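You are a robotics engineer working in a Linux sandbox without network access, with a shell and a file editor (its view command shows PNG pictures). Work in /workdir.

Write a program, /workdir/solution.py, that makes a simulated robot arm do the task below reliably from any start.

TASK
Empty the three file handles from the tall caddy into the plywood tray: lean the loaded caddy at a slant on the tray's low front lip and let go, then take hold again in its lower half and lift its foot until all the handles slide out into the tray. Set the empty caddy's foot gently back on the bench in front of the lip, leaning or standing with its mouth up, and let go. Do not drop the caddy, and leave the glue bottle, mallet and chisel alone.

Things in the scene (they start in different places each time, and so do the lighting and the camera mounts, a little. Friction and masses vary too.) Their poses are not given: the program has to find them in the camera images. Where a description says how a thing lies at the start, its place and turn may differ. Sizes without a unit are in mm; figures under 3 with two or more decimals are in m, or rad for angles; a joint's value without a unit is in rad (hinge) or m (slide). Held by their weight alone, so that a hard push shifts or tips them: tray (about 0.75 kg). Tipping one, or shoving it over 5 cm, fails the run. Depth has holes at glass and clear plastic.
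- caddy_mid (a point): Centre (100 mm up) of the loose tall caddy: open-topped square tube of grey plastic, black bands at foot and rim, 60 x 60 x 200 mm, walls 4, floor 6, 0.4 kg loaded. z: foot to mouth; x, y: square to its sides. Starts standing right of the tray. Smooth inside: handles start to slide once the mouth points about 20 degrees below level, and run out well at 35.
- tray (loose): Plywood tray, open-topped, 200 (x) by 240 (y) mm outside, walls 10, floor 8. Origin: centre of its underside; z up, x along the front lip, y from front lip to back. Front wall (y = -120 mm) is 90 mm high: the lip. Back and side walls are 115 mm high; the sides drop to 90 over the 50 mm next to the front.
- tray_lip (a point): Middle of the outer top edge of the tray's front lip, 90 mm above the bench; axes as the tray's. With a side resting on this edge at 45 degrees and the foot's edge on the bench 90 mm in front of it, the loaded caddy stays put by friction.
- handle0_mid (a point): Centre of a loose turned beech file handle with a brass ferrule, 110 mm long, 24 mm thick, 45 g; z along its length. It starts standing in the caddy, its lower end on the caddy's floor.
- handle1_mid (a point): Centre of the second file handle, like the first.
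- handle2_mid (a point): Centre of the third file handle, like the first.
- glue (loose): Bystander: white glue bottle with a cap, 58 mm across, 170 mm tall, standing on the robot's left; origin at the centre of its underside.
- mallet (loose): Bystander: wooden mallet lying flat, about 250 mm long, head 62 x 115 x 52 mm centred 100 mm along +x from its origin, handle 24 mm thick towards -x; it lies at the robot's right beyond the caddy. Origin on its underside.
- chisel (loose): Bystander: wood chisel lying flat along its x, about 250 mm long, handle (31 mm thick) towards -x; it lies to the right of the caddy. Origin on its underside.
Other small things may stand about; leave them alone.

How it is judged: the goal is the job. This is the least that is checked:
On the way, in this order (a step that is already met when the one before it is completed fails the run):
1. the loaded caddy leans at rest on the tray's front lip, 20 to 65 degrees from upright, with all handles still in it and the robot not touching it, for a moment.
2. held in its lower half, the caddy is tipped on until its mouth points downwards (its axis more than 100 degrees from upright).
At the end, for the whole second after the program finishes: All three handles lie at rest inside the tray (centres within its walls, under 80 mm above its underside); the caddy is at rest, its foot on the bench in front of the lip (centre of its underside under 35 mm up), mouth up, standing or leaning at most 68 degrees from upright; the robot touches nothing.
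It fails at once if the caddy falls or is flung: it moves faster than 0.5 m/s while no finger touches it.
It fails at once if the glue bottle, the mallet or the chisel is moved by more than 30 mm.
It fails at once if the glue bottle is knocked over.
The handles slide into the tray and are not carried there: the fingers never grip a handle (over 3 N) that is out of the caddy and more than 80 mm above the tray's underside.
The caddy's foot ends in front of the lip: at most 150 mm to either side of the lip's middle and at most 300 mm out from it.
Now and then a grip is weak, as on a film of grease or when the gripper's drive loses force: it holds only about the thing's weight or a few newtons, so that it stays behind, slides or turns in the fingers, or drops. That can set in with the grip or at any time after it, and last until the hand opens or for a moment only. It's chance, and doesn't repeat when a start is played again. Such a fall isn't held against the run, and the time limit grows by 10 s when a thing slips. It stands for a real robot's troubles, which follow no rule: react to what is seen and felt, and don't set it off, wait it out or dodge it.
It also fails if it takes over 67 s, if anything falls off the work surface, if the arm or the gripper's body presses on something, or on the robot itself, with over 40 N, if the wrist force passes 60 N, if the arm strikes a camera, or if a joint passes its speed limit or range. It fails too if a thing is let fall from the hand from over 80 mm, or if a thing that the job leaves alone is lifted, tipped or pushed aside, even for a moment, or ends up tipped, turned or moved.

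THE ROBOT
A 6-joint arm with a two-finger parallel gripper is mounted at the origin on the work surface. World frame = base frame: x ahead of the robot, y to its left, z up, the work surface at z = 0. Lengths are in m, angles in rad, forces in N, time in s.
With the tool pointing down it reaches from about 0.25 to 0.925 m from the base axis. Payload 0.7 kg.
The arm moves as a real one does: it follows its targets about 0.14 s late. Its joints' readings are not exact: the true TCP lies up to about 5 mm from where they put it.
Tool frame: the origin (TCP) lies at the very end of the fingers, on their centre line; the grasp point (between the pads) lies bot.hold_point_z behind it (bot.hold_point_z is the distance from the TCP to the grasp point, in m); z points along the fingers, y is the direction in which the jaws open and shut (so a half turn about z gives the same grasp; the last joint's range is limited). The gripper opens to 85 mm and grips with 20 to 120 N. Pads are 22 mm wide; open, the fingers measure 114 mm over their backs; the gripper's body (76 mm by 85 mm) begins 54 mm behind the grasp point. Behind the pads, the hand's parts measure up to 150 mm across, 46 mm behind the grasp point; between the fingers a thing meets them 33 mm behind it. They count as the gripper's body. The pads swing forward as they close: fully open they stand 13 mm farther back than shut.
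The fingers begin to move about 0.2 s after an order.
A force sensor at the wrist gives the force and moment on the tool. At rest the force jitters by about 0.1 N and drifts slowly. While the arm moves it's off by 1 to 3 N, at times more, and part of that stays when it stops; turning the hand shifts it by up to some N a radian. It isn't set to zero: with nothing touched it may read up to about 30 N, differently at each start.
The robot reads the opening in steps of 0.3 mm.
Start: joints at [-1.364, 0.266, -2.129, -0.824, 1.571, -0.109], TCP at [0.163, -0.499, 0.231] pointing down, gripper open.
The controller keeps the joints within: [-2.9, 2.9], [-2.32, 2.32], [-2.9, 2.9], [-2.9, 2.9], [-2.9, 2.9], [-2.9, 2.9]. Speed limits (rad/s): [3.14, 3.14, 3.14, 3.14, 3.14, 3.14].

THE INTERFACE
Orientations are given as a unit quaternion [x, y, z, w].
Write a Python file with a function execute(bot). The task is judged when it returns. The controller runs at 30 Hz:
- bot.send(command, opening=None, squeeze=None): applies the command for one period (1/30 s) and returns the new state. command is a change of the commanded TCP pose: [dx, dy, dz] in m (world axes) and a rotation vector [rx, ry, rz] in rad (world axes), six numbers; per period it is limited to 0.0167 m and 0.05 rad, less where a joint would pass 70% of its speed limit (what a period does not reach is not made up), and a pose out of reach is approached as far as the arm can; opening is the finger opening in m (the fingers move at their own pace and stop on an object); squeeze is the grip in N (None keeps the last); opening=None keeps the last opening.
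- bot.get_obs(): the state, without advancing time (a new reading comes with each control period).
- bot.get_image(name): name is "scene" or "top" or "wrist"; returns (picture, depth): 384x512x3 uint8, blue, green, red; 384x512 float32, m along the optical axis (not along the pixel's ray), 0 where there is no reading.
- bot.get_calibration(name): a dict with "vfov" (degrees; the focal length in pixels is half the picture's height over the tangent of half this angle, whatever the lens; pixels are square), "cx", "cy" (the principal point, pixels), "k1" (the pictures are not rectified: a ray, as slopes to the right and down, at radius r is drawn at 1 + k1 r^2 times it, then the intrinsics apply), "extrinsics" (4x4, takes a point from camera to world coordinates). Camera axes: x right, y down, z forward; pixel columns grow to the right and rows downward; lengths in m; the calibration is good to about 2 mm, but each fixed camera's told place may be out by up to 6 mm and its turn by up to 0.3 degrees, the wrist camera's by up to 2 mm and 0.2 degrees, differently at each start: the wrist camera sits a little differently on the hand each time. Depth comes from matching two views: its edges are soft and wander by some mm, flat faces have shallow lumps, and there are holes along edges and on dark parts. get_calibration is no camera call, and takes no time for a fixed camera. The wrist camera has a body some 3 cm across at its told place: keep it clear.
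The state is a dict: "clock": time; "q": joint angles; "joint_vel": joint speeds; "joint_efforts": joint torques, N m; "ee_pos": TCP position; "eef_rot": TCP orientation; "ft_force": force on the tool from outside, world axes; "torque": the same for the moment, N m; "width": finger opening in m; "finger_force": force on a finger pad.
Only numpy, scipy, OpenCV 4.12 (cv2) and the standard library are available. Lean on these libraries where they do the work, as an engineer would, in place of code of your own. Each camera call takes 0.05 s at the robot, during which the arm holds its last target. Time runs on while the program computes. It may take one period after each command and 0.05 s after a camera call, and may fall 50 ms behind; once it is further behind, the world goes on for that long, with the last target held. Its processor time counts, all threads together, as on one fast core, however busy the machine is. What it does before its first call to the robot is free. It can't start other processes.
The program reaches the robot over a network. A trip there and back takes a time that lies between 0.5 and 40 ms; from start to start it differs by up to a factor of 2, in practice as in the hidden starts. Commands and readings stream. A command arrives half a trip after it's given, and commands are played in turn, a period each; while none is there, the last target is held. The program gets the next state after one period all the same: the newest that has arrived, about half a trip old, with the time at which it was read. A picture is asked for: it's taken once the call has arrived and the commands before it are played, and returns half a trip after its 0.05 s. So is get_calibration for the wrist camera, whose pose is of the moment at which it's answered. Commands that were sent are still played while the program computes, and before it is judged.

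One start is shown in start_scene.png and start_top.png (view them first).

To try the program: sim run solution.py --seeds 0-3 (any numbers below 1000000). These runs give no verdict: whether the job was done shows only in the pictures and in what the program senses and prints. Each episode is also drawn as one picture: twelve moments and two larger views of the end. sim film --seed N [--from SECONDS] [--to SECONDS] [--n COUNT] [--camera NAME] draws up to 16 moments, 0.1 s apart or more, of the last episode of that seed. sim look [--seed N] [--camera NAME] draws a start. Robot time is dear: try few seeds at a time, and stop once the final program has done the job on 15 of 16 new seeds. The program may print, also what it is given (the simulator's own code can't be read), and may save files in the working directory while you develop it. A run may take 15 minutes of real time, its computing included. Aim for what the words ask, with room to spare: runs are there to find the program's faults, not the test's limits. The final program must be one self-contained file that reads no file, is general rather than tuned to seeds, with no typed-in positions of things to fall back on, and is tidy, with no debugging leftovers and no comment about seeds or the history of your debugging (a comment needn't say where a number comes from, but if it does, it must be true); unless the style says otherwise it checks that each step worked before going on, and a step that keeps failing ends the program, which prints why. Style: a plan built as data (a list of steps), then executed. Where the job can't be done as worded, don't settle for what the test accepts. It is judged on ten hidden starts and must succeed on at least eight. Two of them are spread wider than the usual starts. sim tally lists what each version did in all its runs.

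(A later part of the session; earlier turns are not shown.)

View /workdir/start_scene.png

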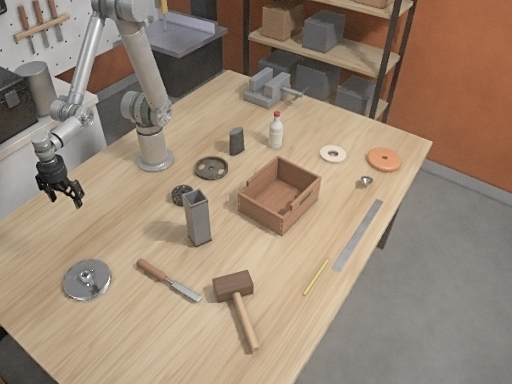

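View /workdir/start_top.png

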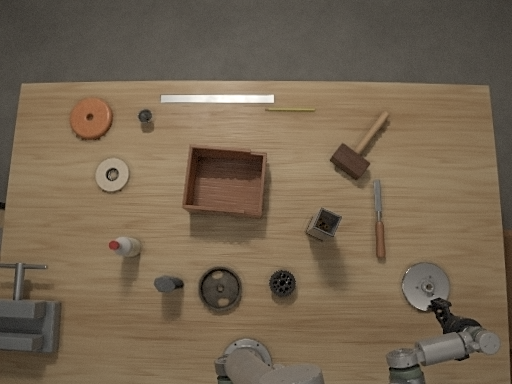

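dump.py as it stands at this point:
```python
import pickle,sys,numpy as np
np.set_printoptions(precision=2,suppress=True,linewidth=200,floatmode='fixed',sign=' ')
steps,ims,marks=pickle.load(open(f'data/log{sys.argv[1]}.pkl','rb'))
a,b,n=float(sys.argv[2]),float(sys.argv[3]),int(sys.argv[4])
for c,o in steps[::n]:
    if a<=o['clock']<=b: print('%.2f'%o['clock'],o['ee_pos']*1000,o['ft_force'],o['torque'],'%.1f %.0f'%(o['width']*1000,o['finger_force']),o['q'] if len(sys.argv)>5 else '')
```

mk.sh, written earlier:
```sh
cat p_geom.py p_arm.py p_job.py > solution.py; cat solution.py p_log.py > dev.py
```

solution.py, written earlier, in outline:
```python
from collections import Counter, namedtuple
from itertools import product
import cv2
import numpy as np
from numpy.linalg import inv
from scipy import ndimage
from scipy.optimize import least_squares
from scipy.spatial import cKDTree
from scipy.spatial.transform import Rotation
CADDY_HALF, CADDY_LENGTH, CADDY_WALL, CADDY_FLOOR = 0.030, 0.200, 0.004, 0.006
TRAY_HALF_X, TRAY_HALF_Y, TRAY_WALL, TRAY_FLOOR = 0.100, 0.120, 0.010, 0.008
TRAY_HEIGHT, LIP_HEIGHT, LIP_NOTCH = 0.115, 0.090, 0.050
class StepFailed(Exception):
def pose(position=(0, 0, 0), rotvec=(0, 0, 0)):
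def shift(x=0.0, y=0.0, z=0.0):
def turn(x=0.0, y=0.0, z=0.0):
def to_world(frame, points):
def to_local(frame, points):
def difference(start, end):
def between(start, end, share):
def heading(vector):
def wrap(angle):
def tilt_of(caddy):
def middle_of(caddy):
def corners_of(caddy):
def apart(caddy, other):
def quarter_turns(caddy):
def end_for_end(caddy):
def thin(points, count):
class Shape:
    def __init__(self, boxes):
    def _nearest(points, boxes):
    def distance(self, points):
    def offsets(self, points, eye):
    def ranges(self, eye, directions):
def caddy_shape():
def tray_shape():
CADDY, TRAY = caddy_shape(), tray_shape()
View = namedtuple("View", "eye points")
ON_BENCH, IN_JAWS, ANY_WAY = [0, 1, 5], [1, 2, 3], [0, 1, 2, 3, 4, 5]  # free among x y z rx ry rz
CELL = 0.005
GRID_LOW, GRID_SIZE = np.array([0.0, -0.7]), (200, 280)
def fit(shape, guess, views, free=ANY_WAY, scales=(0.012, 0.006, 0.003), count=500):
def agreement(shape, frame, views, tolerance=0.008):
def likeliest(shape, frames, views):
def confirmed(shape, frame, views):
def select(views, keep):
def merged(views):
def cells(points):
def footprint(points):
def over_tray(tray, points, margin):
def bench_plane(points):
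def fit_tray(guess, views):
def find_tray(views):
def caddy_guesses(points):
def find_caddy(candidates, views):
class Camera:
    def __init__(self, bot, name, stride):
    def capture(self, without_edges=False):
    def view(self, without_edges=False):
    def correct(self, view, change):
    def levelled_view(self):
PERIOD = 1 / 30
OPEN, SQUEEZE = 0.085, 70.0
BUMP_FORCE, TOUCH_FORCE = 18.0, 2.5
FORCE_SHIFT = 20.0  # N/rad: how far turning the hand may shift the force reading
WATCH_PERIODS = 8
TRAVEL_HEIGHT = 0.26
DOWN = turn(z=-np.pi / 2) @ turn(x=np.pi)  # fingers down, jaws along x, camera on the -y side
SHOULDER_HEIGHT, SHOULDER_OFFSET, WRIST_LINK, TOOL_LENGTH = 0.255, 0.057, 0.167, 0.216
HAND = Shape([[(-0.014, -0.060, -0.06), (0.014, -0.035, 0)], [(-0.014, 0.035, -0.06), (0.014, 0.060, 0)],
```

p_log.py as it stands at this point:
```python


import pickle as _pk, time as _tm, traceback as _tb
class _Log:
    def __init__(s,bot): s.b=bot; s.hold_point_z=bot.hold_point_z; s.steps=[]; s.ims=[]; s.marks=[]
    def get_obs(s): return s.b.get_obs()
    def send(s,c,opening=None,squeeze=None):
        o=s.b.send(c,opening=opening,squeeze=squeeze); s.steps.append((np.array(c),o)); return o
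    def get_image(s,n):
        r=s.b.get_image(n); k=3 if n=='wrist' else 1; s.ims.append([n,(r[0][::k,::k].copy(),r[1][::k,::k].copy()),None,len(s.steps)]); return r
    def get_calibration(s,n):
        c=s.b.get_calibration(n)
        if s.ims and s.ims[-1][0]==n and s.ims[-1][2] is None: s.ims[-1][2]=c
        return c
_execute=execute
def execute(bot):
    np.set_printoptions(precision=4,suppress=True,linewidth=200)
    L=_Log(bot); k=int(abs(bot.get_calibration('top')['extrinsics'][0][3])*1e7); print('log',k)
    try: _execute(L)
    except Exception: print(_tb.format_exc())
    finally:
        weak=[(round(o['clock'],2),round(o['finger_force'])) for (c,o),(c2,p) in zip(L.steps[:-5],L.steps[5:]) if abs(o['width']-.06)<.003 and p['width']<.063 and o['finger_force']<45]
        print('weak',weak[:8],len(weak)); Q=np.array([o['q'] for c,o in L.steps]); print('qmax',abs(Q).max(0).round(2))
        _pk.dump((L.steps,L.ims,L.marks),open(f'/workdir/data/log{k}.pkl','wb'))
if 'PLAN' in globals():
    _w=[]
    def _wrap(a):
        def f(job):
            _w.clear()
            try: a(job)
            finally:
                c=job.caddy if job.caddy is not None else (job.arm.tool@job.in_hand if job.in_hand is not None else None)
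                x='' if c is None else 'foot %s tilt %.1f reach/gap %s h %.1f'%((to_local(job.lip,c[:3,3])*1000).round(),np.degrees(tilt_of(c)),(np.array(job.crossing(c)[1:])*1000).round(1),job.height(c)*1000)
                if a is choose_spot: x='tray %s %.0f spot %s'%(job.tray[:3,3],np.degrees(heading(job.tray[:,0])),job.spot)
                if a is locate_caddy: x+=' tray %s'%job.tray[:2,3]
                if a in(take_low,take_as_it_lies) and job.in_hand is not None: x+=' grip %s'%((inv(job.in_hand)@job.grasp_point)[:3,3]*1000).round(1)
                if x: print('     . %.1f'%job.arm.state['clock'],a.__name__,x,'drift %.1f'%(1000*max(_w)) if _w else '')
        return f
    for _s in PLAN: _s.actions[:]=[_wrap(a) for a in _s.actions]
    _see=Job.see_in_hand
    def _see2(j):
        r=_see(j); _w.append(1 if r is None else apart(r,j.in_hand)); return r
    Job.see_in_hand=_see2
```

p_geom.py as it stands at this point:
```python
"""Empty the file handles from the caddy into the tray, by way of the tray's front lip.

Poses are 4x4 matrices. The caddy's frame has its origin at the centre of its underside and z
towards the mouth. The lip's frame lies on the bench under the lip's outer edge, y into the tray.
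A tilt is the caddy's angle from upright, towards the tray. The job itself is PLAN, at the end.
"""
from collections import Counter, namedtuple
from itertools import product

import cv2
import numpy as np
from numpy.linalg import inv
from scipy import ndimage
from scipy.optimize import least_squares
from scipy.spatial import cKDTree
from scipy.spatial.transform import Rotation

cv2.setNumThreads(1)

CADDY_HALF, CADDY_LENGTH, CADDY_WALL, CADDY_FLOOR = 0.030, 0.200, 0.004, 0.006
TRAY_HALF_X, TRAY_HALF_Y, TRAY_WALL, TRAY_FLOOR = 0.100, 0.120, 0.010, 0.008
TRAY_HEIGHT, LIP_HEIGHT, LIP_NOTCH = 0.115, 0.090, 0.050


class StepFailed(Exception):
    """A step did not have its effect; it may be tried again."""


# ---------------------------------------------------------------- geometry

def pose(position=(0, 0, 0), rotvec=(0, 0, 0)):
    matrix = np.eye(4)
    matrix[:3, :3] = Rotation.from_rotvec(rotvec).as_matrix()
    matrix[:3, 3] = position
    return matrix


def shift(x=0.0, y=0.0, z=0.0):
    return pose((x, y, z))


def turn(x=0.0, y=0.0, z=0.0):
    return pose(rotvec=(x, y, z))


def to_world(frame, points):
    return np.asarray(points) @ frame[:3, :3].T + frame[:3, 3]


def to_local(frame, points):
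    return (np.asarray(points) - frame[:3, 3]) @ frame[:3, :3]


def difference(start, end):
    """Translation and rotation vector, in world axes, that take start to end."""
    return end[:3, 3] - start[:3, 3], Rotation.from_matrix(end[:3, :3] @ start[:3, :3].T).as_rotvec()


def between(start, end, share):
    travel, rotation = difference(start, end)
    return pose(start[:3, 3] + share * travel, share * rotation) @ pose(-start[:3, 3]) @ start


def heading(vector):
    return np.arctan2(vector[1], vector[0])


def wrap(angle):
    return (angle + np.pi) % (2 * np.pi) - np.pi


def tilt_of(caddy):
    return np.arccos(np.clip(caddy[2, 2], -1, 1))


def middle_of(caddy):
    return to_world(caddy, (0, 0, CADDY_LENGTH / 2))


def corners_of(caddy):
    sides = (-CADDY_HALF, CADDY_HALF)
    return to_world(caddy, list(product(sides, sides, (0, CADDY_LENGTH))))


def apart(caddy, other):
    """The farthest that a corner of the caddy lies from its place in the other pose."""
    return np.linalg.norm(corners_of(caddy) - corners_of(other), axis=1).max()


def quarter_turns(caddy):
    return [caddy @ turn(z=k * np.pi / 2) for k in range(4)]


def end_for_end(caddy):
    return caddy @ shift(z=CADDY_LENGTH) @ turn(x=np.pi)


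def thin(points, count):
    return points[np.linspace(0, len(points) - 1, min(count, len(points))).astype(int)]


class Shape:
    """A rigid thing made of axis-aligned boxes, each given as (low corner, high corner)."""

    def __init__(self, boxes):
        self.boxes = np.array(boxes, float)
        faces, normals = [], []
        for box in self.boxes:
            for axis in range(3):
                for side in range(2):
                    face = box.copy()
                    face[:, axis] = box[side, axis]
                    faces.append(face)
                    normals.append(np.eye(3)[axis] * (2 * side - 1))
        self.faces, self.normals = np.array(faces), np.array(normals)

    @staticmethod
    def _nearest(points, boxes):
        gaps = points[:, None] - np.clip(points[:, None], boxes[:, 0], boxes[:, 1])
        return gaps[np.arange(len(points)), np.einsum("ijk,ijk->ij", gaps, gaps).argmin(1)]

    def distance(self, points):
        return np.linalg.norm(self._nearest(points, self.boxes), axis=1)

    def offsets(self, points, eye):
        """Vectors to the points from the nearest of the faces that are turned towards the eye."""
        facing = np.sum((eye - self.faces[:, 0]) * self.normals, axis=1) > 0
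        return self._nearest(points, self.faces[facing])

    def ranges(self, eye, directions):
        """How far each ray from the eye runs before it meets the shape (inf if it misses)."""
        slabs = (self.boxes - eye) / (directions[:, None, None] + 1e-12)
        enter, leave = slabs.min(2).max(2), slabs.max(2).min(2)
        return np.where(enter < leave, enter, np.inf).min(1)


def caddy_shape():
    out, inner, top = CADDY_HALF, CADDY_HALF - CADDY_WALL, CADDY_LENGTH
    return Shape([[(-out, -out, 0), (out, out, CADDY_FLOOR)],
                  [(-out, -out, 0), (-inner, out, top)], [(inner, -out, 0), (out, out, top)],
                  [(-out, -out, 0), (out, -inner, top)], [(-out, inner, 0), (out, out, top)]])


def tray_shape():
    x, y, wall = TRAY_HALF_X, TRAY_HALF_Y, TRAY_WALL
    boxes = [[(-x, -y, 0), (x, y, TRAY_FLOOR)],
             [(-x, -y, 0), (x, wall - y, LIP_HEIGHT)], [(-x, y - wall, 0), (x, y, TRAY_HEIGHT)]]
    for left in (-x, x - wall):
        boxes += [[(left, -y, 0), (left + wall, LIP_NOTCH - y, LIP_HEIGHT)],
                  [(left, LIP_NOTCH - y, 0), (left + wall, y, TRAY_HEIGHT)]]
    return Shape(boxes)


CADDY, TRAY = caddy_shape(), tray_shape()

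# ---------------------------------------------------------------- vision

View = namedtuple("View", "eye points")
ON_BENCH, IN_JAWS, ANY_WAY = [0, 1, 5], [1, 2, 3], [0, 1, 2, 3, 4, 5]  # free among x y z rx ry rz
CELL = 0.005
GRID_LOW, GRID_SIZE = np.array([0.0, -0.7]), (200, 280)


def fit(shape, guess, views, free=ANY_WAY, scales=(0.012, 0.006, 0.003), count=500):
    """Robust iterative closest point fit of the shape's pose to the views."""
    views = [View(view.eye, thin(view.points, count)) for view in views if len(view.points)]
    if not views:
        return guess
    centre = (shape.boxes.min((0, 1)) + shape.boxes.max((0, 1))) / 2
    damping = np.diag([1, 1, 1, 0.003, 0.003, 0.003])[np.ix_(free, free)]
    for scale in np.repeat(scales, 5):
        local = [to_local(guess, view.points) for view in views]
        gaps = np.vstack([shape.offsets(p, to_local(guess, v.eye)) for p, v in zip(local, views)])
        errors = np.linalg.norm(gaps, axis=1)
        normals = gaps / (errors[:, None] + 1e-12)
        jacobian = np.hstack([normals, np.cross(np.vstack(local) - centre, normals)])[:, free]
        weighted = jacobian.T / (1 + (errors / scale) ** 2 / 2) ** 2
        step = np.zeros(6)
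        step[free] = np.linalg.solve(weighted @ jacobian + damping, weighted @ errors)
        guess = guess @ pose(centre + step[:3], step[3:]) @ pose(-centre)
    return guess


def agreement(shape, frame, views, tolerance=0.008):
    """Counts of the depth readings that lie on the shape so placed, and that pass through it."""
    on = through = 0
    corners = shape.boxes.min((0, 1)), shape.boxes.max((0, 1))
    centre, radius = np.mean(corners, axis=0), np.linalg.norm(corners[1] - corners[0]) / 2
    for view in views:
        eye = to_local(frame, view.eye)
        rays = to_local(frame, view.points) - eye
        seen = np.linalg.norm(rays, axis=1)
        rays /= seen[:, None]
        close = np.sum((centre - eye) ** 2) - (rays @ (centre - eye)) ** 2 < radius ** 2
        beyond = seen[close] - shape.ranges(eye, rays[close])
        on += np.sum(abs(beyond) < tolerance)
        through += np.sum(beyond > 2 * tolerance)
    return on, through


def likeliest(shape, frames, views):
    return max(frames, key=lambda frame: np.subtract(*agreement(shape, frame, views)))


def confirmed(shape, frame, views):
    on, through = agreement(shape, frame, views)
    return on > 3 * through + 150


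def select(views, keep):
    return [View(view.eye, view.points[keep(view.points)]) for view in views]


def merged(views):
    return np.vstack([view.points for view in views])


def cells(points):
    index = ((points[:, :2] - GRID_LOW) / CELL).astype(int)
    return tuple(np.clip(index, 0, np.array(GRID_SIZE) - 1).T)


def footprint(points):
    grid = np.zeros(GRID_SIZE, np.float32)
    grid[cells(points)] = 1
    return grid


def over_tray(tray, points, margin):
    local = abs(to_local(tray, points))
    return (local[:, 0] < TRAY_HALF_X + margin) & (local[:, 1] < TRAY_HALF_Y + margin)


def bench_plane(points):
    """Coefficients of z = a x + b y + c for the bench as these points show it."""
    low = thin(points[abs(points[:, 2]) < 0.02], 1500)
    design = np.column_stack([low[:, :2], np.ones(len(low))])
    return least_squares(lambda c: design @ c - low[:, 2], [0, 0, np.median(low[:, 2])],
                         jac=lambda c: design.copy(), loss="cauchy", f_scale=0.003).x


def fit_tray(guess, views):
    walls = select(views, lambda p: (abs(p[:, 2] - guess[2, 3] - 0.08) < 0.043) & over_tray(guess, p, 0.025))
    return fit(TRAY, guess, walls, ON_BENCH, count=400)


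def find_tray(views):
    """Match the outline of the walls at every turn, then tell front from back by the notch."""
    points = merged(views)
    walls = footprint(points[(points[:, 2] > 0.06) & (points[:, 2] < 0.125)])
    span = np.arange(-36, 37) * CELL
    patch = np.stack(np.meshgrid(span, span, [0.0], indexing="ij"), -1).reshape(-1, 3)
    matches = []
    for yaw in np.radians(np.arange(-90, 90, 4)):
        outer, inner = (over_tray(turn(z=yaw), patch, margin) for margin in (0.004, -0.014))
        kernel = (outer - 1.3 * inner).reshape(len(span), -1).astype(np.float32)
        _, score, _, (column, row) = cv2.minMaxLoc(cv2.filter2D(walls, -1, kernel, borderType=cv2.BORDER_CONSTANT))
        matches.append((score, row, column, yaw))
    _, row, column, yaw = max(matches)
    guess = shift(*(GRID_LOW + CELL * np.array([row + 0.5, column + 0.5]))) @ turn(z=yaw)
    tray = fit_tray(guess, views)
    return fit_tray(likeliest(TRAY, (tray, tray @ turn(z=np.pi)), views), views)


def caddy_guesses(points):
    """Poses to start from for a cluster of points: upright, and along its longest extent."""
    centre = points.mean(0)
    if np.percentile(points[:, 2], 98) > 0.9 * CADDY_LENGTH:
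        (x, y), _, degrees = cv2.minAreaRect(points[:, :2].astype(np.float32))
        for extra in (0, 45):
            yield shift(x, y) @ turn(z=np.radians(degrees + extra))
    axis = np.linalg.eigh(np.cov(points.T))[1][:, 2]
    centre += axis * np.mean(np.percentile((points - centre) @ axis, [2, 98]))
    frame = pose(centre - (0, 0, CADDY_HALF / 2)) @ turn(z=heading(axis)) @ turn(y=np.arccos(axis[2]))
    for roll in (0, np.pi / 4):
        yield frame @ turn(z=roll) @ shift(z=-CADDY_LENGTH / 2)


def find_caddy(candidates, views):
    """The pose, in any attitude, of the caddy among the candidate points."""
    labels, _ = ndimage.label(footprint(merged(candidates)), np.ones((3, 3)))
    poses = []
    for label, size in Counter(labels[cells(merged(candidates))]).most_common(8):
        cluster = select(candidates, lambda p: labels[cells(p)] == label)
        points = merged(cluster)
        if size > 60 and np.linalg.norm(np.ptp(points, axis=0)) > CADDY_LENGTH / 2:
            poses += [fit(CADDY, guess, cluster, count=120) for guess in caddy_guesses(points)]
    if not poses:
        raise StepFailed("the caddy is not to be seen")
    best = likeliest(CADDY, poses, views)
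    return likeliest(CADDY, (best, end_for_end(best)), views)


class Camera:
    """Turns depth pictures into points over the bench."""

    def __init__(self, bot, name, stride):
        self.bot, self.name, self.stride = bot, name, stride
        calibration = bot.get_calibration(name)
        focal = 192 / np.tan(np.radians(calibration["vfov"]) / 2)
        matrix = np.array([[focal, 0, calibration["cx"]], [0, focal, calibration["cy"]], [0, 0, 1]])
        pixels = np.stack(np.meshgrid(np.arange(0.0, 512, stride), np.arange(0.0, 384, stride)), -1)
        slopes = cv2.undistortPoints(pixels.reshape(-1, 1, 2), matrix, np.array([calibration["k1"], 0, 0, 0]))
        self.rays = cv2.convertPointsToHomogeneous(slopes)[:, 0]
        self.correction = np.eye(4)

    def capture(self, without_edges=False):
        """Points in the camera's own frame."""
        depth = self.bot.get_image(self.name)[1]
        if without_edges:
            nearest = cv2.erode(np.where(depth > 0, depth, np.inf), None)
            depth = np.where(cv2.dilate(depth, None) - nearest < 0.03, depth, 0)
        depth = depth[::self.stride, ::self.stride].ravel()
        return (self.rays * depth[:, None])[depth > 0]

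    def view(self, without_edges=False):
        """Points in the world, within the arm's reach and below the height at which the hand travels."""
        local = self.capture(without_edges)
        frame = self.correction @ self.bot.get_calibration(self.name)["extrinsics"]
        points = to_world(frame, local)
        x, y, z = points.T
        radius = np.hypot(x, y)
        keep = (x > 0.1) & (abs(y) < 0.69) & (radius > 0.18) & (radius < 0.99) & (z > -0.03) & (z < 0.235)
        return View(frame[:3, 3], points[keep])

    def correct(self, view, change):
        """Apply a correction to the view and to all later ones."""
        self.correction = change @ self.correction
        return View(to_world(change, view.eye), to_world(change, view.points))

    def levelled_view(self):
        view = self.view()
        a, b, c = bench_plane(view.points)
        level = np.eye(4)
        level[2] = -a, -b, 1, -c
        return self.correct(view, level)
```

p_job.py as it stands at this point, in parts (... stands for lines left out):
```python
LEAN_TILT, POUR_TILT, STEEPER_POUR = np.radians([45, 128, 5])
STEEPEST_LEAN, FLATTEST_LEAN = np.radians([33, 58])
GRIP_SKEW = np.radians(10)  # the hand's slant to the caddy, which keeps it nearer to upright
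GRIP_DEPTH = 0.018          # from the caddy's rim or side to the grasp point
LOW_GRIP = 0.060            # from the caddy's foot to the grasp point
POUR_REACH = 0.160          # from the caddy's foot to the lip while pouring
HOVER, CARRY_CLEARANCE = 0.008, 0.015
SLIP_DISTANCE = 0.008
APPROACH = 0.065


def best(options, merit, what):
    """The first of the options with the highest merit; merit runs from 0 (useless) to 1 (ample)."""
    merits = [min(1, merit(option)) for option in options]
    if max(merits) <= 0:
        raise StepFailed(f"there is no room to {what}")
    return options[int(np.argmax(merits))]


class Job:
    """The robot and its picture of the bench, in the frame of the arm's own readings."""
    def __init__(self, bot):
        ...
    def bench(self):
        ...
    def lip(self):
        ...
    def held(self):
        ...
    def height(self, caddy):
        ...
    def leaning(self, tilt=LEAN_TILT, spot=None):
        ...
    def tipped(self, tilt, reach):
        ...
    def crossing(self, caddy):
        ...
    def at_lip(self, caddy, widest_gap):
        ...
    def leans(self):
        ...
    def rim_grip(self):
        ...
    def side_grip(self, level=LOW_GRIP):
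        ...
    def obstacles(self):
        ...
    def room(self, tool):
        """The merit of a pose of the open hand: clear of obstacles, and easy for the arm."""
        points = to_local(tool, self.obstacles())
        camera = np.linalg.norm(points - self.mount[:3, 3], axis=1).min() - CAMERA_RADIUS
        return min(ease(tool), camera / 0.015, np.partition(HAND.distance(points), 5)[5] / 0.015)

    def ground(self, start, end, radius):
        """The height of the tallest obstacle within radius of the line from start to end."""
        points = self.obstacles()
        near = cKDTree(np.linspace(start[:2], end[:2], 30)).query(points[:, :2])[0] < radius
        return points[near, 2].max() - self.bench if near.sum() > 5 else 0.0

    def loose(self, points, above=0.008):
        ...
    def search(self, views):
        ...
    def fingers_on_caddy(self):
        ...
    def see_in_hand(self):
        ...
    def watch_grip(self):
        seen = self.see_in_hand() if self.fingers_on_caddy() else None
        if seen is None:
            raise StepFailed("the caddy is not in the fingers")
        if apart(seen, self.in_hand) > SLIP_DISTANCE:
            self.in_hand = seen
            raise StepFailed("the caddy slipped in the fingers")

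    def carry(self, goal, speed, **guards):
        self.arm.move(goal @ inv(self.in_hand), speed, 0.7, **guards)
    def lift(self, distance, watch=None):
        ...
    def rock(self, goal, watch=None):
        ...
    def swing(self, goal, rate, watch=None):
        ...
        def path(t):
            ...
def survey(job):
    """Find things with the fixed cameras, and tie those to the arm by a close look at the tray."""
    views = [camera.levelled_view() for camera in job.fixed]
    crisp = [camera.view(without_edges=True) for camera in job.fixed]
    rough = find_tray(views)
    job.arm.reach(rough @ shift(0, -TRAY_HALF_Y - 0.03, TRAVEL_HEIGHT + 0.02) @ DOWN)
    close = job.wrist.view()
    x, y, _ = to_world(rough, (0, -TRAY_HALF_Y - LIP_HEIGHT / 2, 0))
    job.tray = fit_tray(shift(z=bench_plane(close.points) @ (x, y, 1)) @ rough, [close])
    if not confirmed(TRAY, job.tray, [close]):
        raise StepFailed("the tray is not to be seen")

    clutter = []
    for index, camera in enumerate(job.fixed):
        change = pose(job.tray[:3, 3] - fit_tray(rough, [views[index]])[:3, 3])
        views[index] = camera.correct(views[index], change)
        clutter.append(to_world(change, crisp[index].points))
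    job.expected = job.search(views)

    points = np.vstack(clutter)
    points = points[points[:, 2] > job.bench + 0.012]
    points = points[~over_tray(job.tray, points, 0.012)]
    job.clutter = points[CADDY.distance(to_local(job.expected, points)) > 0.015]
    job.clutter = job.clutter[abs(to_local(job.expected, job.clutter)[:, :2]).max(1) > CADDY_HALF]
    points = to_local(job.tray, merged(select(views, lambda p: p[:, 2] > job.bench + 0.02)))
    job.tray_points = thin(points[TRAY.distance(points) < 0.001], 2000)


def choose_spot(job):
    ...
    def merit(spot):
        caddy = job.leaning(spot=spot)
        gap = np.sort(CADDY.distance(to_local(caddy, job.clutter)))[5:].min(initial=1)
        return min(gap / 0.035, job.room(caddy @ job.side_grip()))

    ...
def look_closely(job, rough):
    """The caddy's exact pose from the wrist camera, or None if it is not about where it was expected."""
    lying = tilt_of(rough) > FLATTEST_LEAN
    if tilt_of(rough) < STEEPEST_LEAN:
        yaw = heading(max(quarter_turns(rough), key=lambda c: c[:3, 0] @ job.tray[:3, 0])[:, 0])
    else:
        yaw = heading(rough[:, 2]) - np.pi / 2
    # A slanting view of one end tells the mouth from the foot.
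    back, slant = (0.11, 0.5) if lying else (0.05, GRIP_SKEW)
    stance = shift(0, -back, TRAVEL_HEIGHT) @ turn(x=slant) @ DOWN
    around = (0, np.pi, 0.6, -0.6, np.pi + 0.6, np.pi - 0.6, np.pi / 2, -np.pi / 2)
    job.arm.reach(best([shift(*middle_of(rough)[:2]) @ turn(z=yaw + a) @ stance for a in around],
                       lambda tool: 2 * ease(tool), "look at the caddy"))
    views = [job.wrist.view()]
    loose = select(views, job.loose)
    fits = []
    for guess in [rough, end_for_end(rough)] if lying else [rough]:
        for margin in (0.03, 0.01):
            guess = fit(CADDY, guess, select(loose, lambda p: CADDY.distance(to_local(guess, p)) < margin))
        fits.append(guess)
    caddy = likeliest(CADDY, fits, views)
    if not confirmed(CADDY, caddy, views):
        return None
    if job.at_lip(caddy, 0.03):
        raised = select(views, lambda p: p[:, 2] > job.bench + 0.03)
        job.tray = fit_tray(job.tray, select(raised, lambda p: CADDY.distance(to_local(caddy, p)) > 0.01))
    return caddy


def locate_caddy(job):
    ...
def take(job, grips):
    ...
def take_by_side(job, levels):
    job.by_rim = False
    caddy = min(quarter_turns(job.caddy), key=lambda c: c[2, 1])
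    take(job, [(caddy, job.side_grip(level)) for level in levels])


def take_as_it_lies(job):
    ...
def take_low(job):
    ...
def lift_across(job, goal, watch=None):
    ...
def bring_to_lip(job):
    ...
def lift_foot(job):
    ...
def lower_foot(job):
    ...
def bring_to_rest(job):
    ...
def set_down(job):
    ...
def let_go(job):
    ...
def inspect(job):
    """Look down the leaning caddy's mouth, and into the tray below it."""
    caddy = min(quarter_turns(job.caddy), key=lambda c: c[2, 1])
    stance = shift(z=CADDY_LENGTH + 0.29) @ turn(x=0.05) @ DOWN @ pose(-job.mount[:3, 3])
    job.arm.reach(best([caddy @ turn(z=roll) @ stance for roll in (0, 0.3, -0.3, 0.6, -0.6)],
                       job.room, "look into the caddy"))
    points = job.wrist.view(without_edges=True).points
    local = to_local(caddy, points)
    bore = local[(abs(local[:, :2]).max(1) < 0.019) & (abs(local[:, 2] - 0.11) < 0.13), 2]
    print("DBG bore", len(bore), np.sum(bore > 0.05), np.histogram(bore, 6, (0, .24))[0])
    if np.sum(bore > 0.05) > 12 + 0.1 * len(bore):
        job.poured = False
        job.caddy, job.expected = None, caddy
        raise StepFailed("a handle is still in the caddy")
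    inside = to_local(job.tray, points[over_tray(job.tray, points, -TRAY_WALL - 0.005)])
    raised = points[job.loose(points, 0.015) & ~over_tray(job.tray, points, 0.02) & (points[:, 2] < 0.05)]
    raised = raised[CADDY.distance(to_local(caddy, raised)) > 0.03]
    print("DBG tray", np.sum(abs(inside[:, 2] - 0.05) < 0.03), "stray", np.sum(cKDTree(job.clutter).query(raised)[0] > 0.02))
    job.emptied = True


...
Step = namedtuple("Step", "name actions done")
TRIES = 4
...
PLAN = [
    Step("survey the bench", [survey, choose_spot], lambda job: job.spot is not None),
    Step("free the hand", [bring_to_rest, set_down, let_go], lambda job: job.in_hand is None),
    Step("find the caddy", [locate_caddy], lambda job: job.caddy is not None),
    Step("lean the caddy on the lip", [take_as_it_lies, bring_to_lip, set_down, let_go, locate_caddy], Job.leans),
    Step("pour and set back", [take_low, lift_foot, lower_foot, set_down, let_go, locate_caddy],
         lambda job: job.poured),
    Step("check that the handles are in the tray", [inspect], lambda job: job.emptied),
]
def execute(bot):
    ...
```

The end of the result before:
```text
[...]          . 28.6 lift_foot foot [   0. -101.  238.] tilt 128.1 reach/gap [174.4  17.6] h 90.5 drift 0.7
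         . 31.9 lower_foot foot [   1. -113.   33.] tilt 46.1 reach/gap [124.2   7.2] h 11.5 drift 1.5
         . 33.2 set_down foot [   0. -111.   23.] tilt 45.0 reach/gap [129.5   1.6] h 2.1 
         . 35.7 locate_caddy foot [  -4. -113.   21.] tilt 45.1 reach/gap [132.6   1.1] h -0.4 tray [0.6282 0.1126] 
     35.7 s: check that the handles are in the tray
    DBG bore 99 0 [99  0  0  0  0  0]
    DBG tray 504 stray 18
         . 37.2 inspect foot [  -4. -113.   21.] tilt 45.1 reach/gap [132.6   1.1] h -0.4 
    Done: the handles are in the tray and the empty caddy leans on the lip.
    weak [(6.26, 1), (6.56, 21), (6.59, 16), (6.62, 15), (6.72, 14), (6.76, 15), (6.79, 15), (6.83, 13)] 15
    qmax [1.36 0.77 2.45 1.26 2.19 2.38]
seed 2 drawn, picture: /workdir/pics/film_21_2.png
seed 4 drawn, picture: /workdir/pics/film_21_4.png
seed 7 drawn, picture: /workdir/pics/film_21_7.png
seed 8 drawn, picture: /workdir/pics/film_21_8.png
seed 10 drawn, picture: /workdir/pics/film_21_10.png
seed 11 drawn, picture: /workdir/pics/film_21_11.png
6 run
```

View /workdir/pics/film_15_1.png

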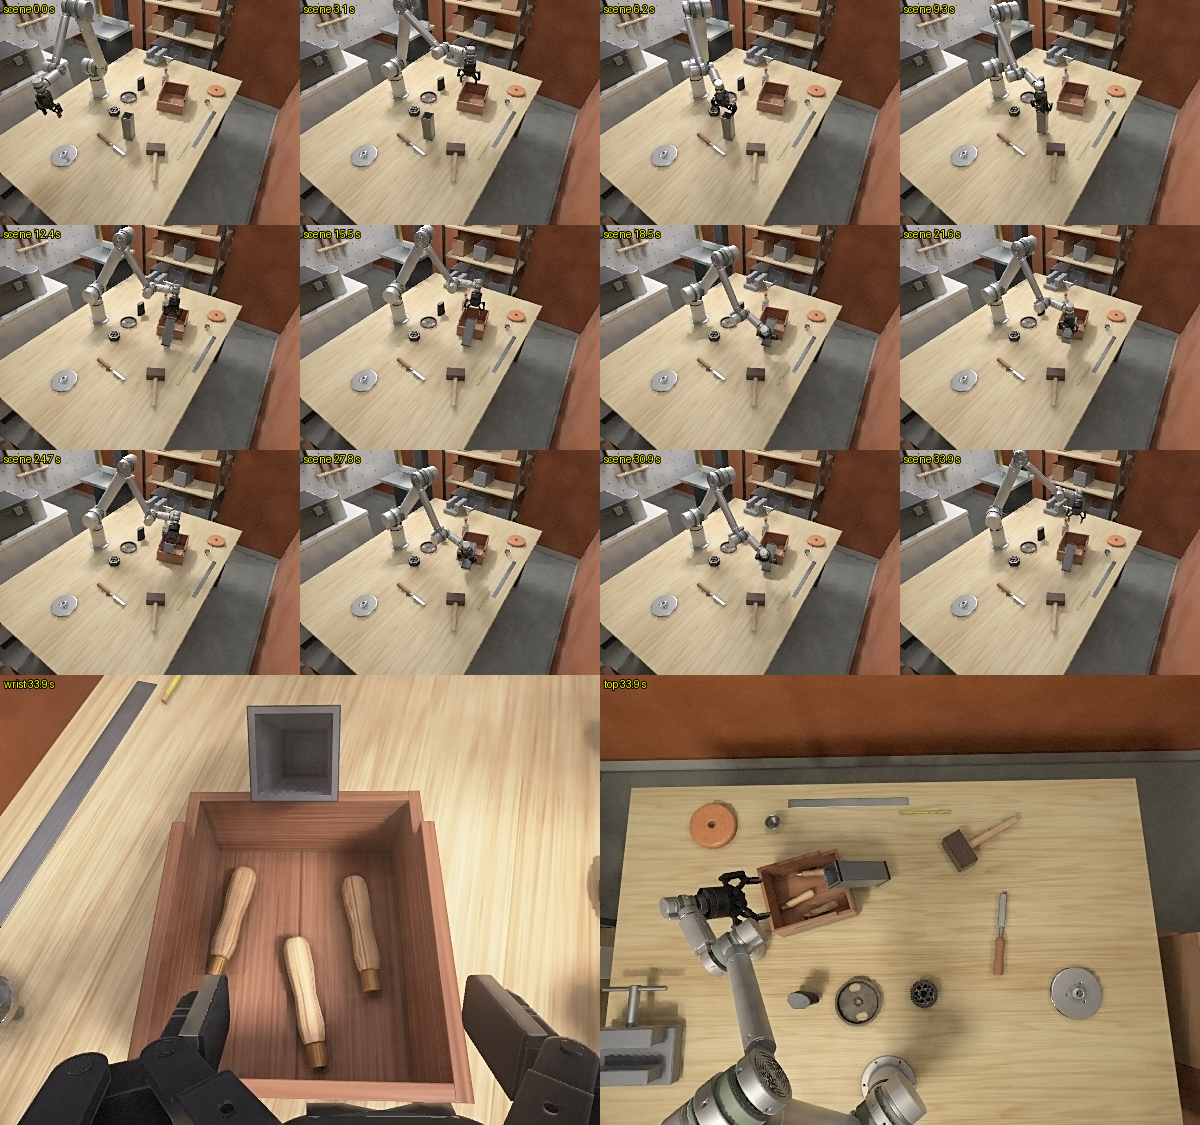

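```bash
cd /workdir; python3 dump.py 3192439 17.4 19.2 2; cat > replay.py <<'E'
import pickle,numpy as np
class Replay:
    hold_point_z=.0187
    def __init__(s,k,seed):
        s.steps,s.ims,_=pickle.load(open(f'data/log{k}.pkl','rb')); s.d=pickle.load(open(f'data/seed{seed}.pkl','rb')); s.i=0;s.j=0
    def get_obs(s): return s.d['obs']
    def send(s,c,**k):
        s.i=min(s.i+1,s.ims[s.j][3]); return s.steps[s.i-1][1]
    def get_image(s,n):
        m,(im,d),c,i=s.ims[s.j]; assert m==n; s.j+=1; s.i=i; s.c=c
        if d.shape[0]<384: d=np.repeat(np.repeat(d,3,0),3,1)[:,:512]
        return im,d
    def get_calibration(s,n): return s.c if s.j else s.d[n+'_cal']
E
cat > t4.py <<'E'
from solution import *
from replay import *
np.set_printoptions(precision=3,suppress=True,linewidth=200)
tiles=[]
for k,s in[(3501407,8),(3296172,2),(3192439,4)]:
    b=Replay(k,s);j=Job(b);survey(j);choose_spot(j);e=j.expected;locate_caddy(j)
    l=to_local(j.caddy,j.clutter);m=abs(l[:,:2]).max(1)<.065;print(s,apart(e,j.caddy),e[:3,3],e[:3,2],m.sum());print(thin(l[m],10))
    for idx in [i for i,x in enumerate(b.ims) if x[0]=='wrist' and x[2]][2:4]:
        b.j=idx;v=j.wrist.view();l=to_local(j.leaning(),v.points[j.loose(v.points)]);l=l[(CADDY.distance(l)<.03)]
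        f=l[abs(l[:,1]+.03)<.006];print('  ext',np.percentile(f[:,0],[1,50,99])*1000,np.percentile(f[:,2],[.5,99.5])*1000)
        im=np.zeros((400,400,3),'u1');cv2.rectangle(im,(80,80),(320,320),(0,0,255))
        for p in l: cv2.circle(im,(int(200+p[0]*4000),int(200+p[1]*4000)),1,(255,255,255))
        tiles.append(im)
cv2.imwrite('pics/x.png',np.vstack([np.hstack(tiles[:3]),np.hstack(tiles[3:])]))
E
python3 t4.py
```

View /workdir/pics/x.png

```text
17.40 [ 556.54    2.15   60.71] [-11.10   0.33  -3.97] [-0.45  0.32  0.29] 85.0 0 
17.47 [ 556.58    2.68   60.46] [-11.05   0.24  -4.01] [-0.46  0.32  0.29] 85.0 0 
17.53 [ 556.57    3.04   60.29] [-11.07   0.83  -4.00] [-0.43  0.32  0.28] 83.7 0 
17.60 [ 556.52    3.30   60.10] [-11.09   0.35  -3.94] [-0.45  0.31  0.30] 74.9 0 
17.67 [ 556.46    3.49   59.93] [-10.98   0.50  -4.02] [-0.45  0.33  0.30] 65.7 0 
17.73 [ 556.92    3.40   60.30] [-9.31 -3.35  1.15] [-0.67 -0.04  0.21] 59.1 75 
17.80 [ 556.93    3.37   60.34] [-10.58  -2.50  -0.90] [-0.67  0.07  0.22] 59.1 75 
17.87 [ 556.94    3.36   60.34] [-10.58  -2.48  -0.91] [-0.68  0.07  0.24] 59.1 75 
18.00 [ 556.87    3.42   60.22] [-13.27  -2.07   1.50] [-0.29  0.45  0.45] 59.1 75 
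18.07 [ 556.85    3.48   60.15] [-11.63  -1.83  -0.58] [-0.46  0.25  0.27] 59.4 48 
18.20 [ 556.61    3.63   59.92] [-8.66 -2.73 -0.33] [-0.56 -0.36 -0.01] 59.4 44 
18.27 [ 556.14    3.86   59.54] [-8.76 -2.19 -0.72] [-0.51 -0.40  0.00] 59.4 44 
18.33 [ 555.37    4.17   59.74] [-9.98 -1.10 -5.82] [-0.78  0.09  0.16] 59.4 44 
18.40 [ 554.83    4.50   60.88] [-11.65  -0.50  -7.82] [-0.91  0.43  0.27] 59.4 43 
18.53 [ 555.58    4.35   64.78] [-11.29   0.18  -8.51] [-0.99  0.45  0.31] 59.1 80 
18.60 [ 555.88    4.23   65.87] [-11.42   0.49  -8.41] [-0.94  0.41  0.30] 59.1 80 
18.73 [ 556.08    3.85   67.06] [-11.32   0.36  -8.53] [-0.97  0.45  0.28] 59.1 80 
18.80 [ 556.03    3.56   67.42] [-11.50   0.22  -8.79] [-0.98  0.45  0.31] 59.1 80 
18.87 [ 555.88    3.13   67.91] [-11.40   0.20  -8.71] [-0.98  0.45  0.31] 59.1 80 
18.93 [ 555.66    2.63   68.70] [-11.27   0.35  -8.42] [-0.95  0.45  0.27] 59.1 80 
19.07 [ 555.33    1.94   71.01] [-11.24   0.58  -8.21] [-0.87  0.43  0.30] 59.1 80 
19.13 [ 554.87    1.31   71.53] [-11.31   0.43  -9.03] [-0.90  0.44  0.27] 59.1 80 
19.20 [ 554.16    0.57   72.22] [-11.35   0.03  -8.71] [-0.89  0.43  0.27] 59.1 80 
8 0.0053251173168672155 [ 0.543 -0.172  0.   ] [0.006 0.012 1.   ] 14
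[[ 0.007 -0.047  0.014]
 [-0.06   0.027  0.013]
 [-0.051  0.029  0.012]
 [ 0.048 -0.015  0.185]
 [ 0.048 -0.018  0.185]
 [ 0.048  0.011  0.181]
 [ 0.059  0.042  0.019]
 [ 0.057 -0.034  0.014]
 [ 0.052  0.038  0.017]
 [ 0.051  0.038  0.013]]
  ext [-26.57    2.246  31.073] [  2.132 198.062]
  ext [-27.768   1.412  30.796] [  1.545 197.974]
2 0.00719104145927226 [ 0.541 -0.106 -0.002] [0.011 0.003 1.   ] 9
[[ 0.06  -0.056  0.011]
 [ 0.059 -0.051  0.012]
 [ 0.058 -0.045  0.018]
 [ 0.058 -0.04   0.017]
 [ 0.058 -0.036  0.012]
 [ 0.059 -0.024  0.016]
 [ 0.051  0.013  0.012]
 [ 0.049  0.015  0.012]
 [ 0.046  0.017  0.013]]
  ext [-27.583   0.912  29.746] [  1.22 198.52]
  ext [-28.8    -0.333  28.128] [ -1.191 199.228]
4 0.009069716056091677 [ 0.562 -0.228 -0.002] [-0.004 -0.022  1.   ] 2
[[-0.064 -0.038  0.015]
 [-0.058 -0.039  0.018]]
  ext [-28.572   0.059  28.131] [ -0.348 197.942]
  ext [-28.167   0.161  29.192] [  1.241 196.107]
```

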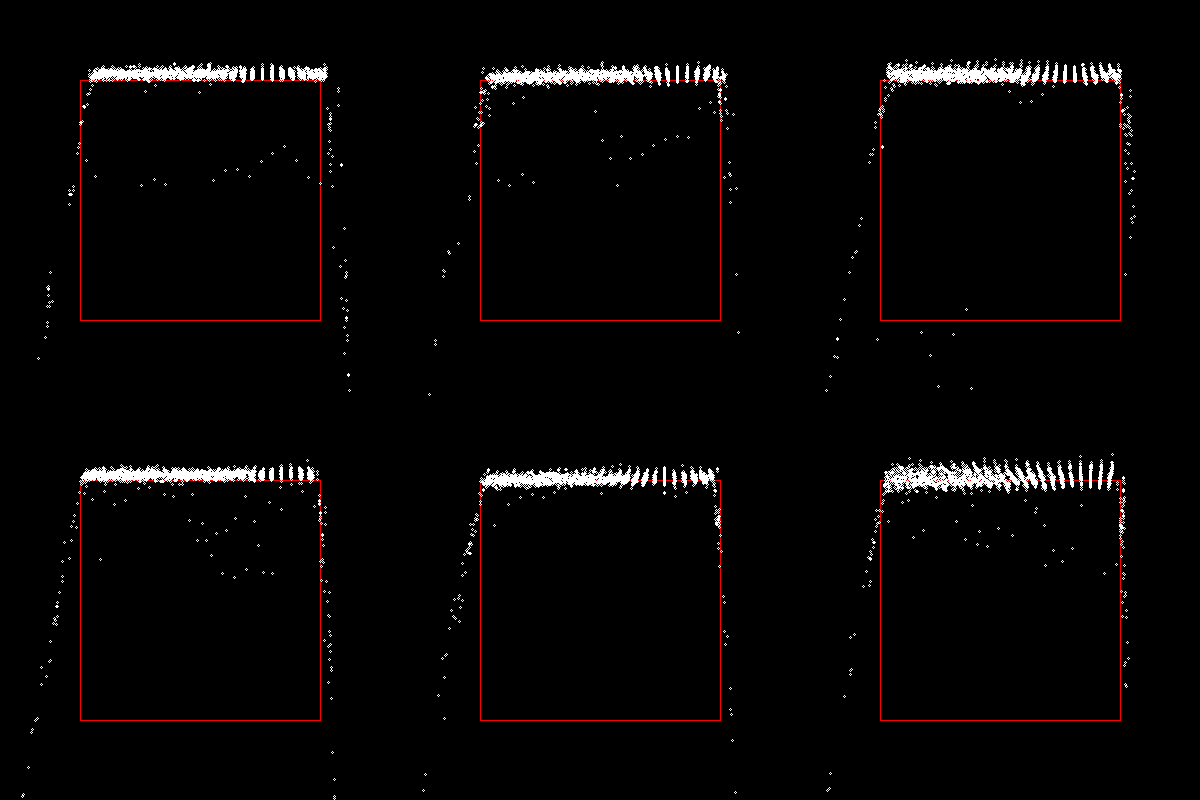

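```bash
cd /workdir; python3 - <<'E'
s=open('p_geom.py').read()
s=s.replace('''def caddy_guesses''','''def centre_on_outline(caddy, points):
    """Seen from above, a slanting caddy is one flat side: that side's outline fixes it within its plane."""
    caddy = side_up(caddy)
    x, y, z = to_local(caddy, points).T
    on_side = (abs(y + CADDY_HALF) < 0.003) & (abs(x) < CADDY_HALF + 0.012) & (z > -0.015) & (z < CADDY_LENGTH + 0.015)
    x, z = x[on_side], z[on_side] - CADDY_LENGTH / 2
    if len(x) < 200 or abs(np.ptp(z) - CADDY_LENGTH) > 0.012:
        return caddy
    slope, offset = np.polyfit(z, x, 1)
    centre = CADDY_LENGTH / 2 + np.mean(np.percentile(z, [0.5, 99.5]))
    return caddy @ shift(offset, 0, centre) @ turn(y=slope) @ shift(z=-CADDY_LENGTH / 2)


def caddy_guesses''')
s=s.replace('''def end_for_end''','''def side_up(caddy):
    """The same pose, with the uppermost side counted as -y."""
    return min(quarter_turns(caddy), key=lambda turned: turned[2, 1])


def end_for_end''')
s=s.replace("LIP_NOTCH = 0.115, 0.090, 0.050\n","LIP_NOTCH = 0.115, 0.090, 0.050\nHANDLE_AREA = 0.110 * 0.024\n")
open('p_geom.py','w').write(s)
s=open('p_job.py').read()
s=s.replace("min(quarter_turns(job.caddy), key=lambda c: c[2, 1])","side_up(job.caddy)")
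s=s.replace("        fits.append(guess)","        fits.append(centre_on_outline(guess, merged(loose)) if tilt_of(guess) > STEEPEST_LEAN else guess)")
s=s.replace('''    job.clutter = points[CADDY.distance(to_local(job.expected, points)) > 0.015]
    job.clutter = job.clutter[abs(to_local(job.expected, job.clutter)[:, :2]).max(1) > CADDY_HALF]
''','''    local = to_local(job.expected, points)
    blur = np.interp(local[:, 2], (0, CADDY_LENGTH), (0.012, 0.045))  # the caddy's edges smear most at its rim
    job.clutter = points[abs(local[:, :2]).max(1) > CADDY_HALF + blur]
''')
s=s.replace("return points[near, 2].max() - self.bench if near.sum() > 5 else 0.0","return np.sort(points[near, 2] - self.bench)[:-STRAY_POINTS].max(initial=0)")
s=s.replace("np.partition(HAND.distance(points), 5)[5] / 0.015","clearance(HAND, points) / 0.015")
s=s.replace("np.sort(CADDY.distance(to_local(caddy, job.clutter)))[5:].min(initial=1)","clearance(CADDY, to_local(caddy, job.clutter))")
s=s.replace('''APPROACH = 0.065
''','''APPROACH = 0.065
STRAY_POINTS = 5            # so few depth readings are noise, not an obstacle


def clearance(shape, points):
    return np.sort(shape.distance(points))[STRAY_POINTS:].min(initial=1)
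''')
s=s.replace('''            raise StepFailed("the caddy slipped in the fingers")
''','''            raise StepFailed("the caddy slipped in the fingers")
        if self.arm.state["finger_force"] < SQUEEZE / 2:
            raise StepFailed("the grip has lost its force")
''')
a=s.index('    print("DBG bore"');b=s.index('    job.emptied = True')
s=s[:a]+'''    if np.sum(bore > 0.05) > 20 or np.sum(bore < 0.05) < 30:
        job.poured = False
        job.caddy, job.expected = None, caddy
        raise StepFailed("the caddy does not look empty")
    low = points[job.loose(points, 0.015) & (points[:, 2] < job.bench + 0.08)]
    low = low[CADDY.distance(to_local(caddy, low)) > 0.02]
    low = low[cKDTree(job.clutter).query(low)[0] > 0.02]
    inside = over_tray(job.tray, low, 0)
    in_tray, spilt = (footprint(part).sum() * CELL ** 2 / HANDLE_AREA for part in (low[inside], low[~inside]))
    print("DBG", len(bore), in_tray, spilt)
    if in_tray < 1 or spilt > 0.5:
        raise StepFailed("the handles are out of the caddy, but not all in the tray")
'''+s[b:]
open('p_job.py','w').write(s)
E
cat > p_inj.py <<'E'

# fault injection: loosen the fingers once, at a chosen moment
import json as _js
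_CASES=_js.load(open('/workdir/cases.json'))
_st={'act':None,'t0':0,'fired':None}
def _wrap2(a,n):
    def f(job): _st.update(act=n,t0=job.arm.state['clock']); a(job)
    return f
for _i,_j,_n in[(3,1,'bring'),(4,1,'lift'),(4,2,'lower')]: PLAN[_i].actions[_j]=_wrap2(PLAN[_i].actions[_j],_n)
_send=_Log.send
def _send2(s,c,opening=None,squeeze=None):
    if 'case' not in _st: _st['case']=_CASES[str(int(abs(s.b.get_calibration('top')['extrinsics'][0][3])*1e7))]
    act,dt,dur,w=_st['case']; t=s.steps[-1][1]['clock'] if s.steps else 0
    if _st['fired'] is None and _st['act']==act and t>_st['t0']+dt:
        _st['fired']=t; opening=w; print('INJECT',t,_st['case'])
    elif _st['fired'] and opening is not None: _st['fired']=False
    elif _st['fired'] and t>_st['fired']+dur: _st['fired']=False; opening=0.0
    return _send(s,c,opening,squeeze)
_Log.send=_send2
E
echo 'cat dev.py p_inj.py > inj.py' >> mk.sh; sh mk.sh
echo '{"3181878":["bring",1.3,9,0.0605],"3426470":["lift",3.9,9,0.0605],"3501407":["lift",2.0,0.5,0.062]}' > cases.json; sim run inj.py --seeds 1,3,8
```

```text
seed 1: ran (41.49 s, 0.48 s of it while the program computed)
  peaks (forces smoothed over 0.04 s; joint_speed as a share of its limit): {'wrist_N': 15.45, 'joint_speed': 0.37}
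  printed:
    log 3181878
      0.0 s: survey the bench
         . 3.5 choose_spot tray [0.5672 0.2335 0.0039] 16 spot 0 
      3.5 s: find the caddy
         . 5.6 locate_caddy foot [-201. -306.   -0.] tilt 0.1 reach/gap [ 89.6 276.6] h -0.3 tray [0.5672 0.2335] 
      5.6 s: lean the caddy on the lip
         . 7.5 take_as_it_lies foot [-201. -307.    1.] tilt 0.1 reach/gap [ 89.1 277.1] h 0.7 grip [ -0.   -0.3 182.1] drift 0.6
    INJECT 8.8667 ['bring', 1.3, 9, 0.0605]
         . 9.4 bring_to_lip foot [-121. -254.    6.] tilt 4.3 reach/gap [103.2 217.4] h 3.7 drift 24.0
      9.4 s: 'lean the caddy on the lip' failed: the caddy slipped in the fingers
      9.4 s: free the hand
         . 10.3 bring_to_rest foot [ -97. -247.    5.] tilt 2.1 reach/gap [ 93.8 213.6] h 4.1 drift 14.3
         . 10.8 set_down foot [ -96. -247.    5.] tilt 0.5 reach/gap [ 87.5 216.5] h 4.2 
     11.9 s: find the caddy
         . 12.9 locate_caddy foot [-115. -247.   -0.] tilt 0.4 reach/gap [ 89.4 217.6] h -0.6 tray [0.5672 0.2335] 
     12.9 s: lean the caddy on the lip
         . 14.8 take_as_it_lies foot [-114. -248.    1.] tilt 0.4 reach/gap [ 88.2 217.9] h 1.0 grip [ -0.   -0.4 181.6] drift 0.8
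         . 19.1 bring_to_lip foot [   1. -111.   31.] tilt 43.8 reach/gap [123.1   9.4] h 10.1 drift 1.0
         . 20.7 set_down foot [   1. -112.   21.] tilt 45.2 reach/gap [131.6   0. ] h -0.3 
         . 23.4 locate_caddy foot [   2. -110.   22.] tilt 44.8 reach/gap [129.5   0.4] h 0.5 tray [0.5674 0.2325] 
     23.4 s: pour and set back
         . 25.6 take_low foot [   3. -113.   23.] tilt 45.3 reach/gap [130.8   1.3] h 1.2 grip [ -0.  -11.6  61. ] drift 1.6
         . 31.4 lift_foot foot [  -0. -101.  238.] tilt 128.1 reach/gap [174.4  17.7] h 90.6 drift 1.8
         . 34.7 lower_foot foot [   0. -113.   33.] tilt 46.1 reach/gap [124.9   7.1] h 11.0 drift 1.8
         . 36.1 set_down foot [   1. -112.   23.] tilt 45.1 reach/gap [130.3   1.5] h 1.5 
         . 38.5 locate_caddy foot [   3. -112.   22.] tilt 45.3 reach/gap [130.9   0.4] h 0.5 tray [0.5668 0.2331] 
     38.5 s: check that the handles are in the tray
    DBG 104 2.8125 0.056818176
         . 40.1 inspect foot [   3. -112.   22.] tilt 45.3 reach/gap [130.9   0.4] h 0.5 
    Done: the handles are in the tray and the empty caddy leans on the lip.
    weak [(7.33, 0), (9.13, 0), (9.17, 0), (9.2, 0), (9.23, 1), (9.27, 3), (9.3, 9), (9.33, 14)] 53
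    qmax [1.36 0.77 2.33 1.11 2.12 2.06]
seed 3: ran (27.71 s, 0.51 s of it while the program computed)
  peaks (forces smoothed over 0.04 s; joint_speed as a share of its limit): {'wrist_N': 37.31, 'joint_speed': 0.36}
  printed:
    log 3426470
      0.0 s: survey the bench
         . 3.2 choose_spot tray [0.5863 0.1419 0.0054] 3 spot 0 
      3.2 s: find the caddy
         . 4.8 locate_caddy foot [ -87. -188.   -0.] tilt 1.4 reach/gap [ 91.3 157.7] h -1.3 tray [0.5863 0.1419] 
      4.8 s: lean the caddy on the lip
         . 6.7 take_as_it_lies foot [ -86. -189.   -0.] tilt 1.5 reach/gap [ 91.5 158.2] h -1.0 grip [  0.   -0.3 183. ] drift 1.0
         . 10.5 bring_to_lip foot [  -1. -111.   30.] tilt 43.8 reach/gap [124.2   8.6] h 8.8 drift 1.4
         . 12.2 set_down foot [   1. -112.   20.] tilt 45.1 reach/gap [132.   -0.7] h -1.2 
         . 14.9 locate_caddy foot [  -2. -111.   21.] tilt 44.9 reach/gap [130.5  -0.1] h -0.1 tray [0.5864 0.1407] 
     14.9 s: pour and set back
         . 17.0 take_low foot [  -1. -114.   21.] tilt 45.9 reach/gap [133.3  -0.6] h -0.9 grip [ -0.  -12.6  62.2] drift 3.8
    INJECT 20.9417 ['lift', 3.9, 9, 0.0605]
         . 21.4 lift_foot foot [  0. -15. 176.] tilt 70.2 reach/gap [-10.4  55.5] h 147.2 drift 199.0
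     21.4 s: 'pour and set back' failed: the caddy slipped in the fingers
     21.4 s: free the hand
         . 24.1 bring_to_rest foot [   1. -113.   58.] tilt 45.6 reach/gap [106.3  26.6] h 36.4 drift 1000.0
     24.1 s: 'free the hand' failed: the hand met something in its way
     24.1 s: free the hand
         . 24.9 bring_to_rest foot [   2. -112.   58.] tilt 45.9 reach/gap [106.6  24.8] h 35.6 drift 1000.0
     24.9 s: 'free the hand' failed: the hand met something in its way
     24.9 s: free the hand
         . 25.6 bring_to_rest foot [   2. -112.   58.] tilt 45.8 reach/gap [106.2  25.5] h 36.1 drift 1000.0
     25.6 s: 'free the hand' failed: the hand met something in its way
     25.6 s: free the hand
         . 26.4 bring_to_rest foot [   2. -112.   58.] tilt 45.7 reach/gap [105.6  25.5] h 36.4 drift 1000.0
     26.4 s: 'free the hand' failed: the hand met something in its way
    Giving up: 'free the hand' has failed 4 times.
    weak [(6.53, 0), (16.84, 3), (21.18, 7), (21.21, 0), (21.24, 0), (21.27, 0), (21.31, 0), (21.34, 0)] 144
    qmax [1.36 0.83 2.28 1.42 2.13 1.78]
seed 8: ran (46.59 s, 0.63 s of it while the program computed)
  peaks (forces smoothed over 0.04 s; joint_speed as a share of its limit): {'wrist_N': 45.61, 'joint_speed': 0.42}
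  printed:
    log 3501407
      0.0 s: survey the bench
         . 3.3 choose_spot tray [0.4139 0.2607 0.0027] 10 spot 0 
      3.3 s: find the caddy
         . 5.2 locate_caddy foot [  57. -328.    1.] tilt 1.3 reach/gap [ 85.5 298.7] h 0.7 tray [0.4139 0.2607] 
      5.2 s: lean the caddy on the lip
         . 7.2 take_as_it_lies foot [  58. -328.    2.] tilt 1.4 reach/gap [ 84.8 298.9] h 1.5 grip [  0.   -0.7 182.4] drift 1.3
         . 12.5 bring_to_lip foot [  -1. -112.   29.] tilt 43.8 reach/gap [124.7   8.4] h 8.4 drift 0.6
         . 14.1 set_down foot [   1. -112.   21.] tilt 45.2 reach/gap [131.8   0.1] h -0.4 
         . 16.8 locate_caddy foot [  -2. -111.   23.] tilt 45.0 reach/gap [130.    1.1] h 1.2 tray [0.4145 0.2599] 
     16.8 s: pour and set back
         . 18.9 take_low foot [  -1. -114.   22.] tilt 45.5 reach/gap [132.2   1.5] h 0.8 grip [  0.  -12.2  62. ] drift 2.7
    INJECT 21.025 ['lift', 2.0, 0.5, 0.062]
         . 21.3 lift_foot foot [  -1. -138.   98.] tilt 77.5 reach/gap [137.7   7.8] h 68.8 drift 1.5
     21.3 s: 'pour and set back' failed: the grip has lost its force
     21.3 s: free the hand
         . 24.9 bring_to_rest foot [   4. -115.   69.] tilt 45.3 reach/gap [99.7 36.2] h 47.4 drift 96.0
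     24.9 s: 'free the hand' failed: the hand met something in its way
     24.9 s: free the hand
         . 25.2 bring_to_rest foot [  -3. -112.   80.] tilt 44.9 reach/gap [89.8 42.1] h 58.6 
         . 25.2 set_down foot [  -3. -112.   80.] tilt 44.9 reach/gap [89.8 42.1] h 58.6 
     26.9 s: find the caddy
         . 28.7 locate_caddy foot [   4. -138.   24.] tilt 52.9 reach/gap [153.5   0.6] h 0.1 tray [0.4137 0.2602] 
     28.7 s: pour and set back
         . 30.9 take_low foot [   5. -140.   25.] tilt 53.3 reach/gap [154.7   1.3] h 0.8 grip [ -0. -12.  61.] drift 1.4
         . 36.4 lift_foot foot [   0. -101.  239.] tilt 128.1 reach/gap [175.4  19. ] h 92.2 drift 0.6
         . 39.7 lower_foot foot [  -0. -113.   32.] tilt 46.1 reach/gap [125.1   6.4] h 10.3 drift 0.7
         . 41.1 set_down foot [   2. -112.   23.] tilt 45.1 reach/gap [130.6   1.3] h 1.1 
         . 43.6 locate_caddy foot [   1. -112.   22.] tilt 45.1 reach/gap [131.1   0.7] h 0.2 tray [0.4139 0.2607] 
     43.6 s: check that the handles are in the tray
    DBG 118 2.528409 0.037878785
         . 45.1 inspect foot [   1. -112.   22.] tilt 45.1 reach/gap [131.1   0.7] h 0.2 
    Done: the handles are in the tray and the empty caddy leans on the lip.
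    weak [(6.97, 1), (18.73, 1), (21.26, 0), (21.36, 0), (21.39, 0), (21.43, 0), (21.46, 0), (21.49, 0)] 16
    qmax [1.36 0.65 2.47 1.37 2.19 2.38]
seed 1 drawn, picture: /workdir/pics/film_24_1.png
seed 3 drawn, picture: /workdir/pics/film_24_3.png
seed 8 drawn, picture: /workdir/pics/film_24_8.png
3 run
```

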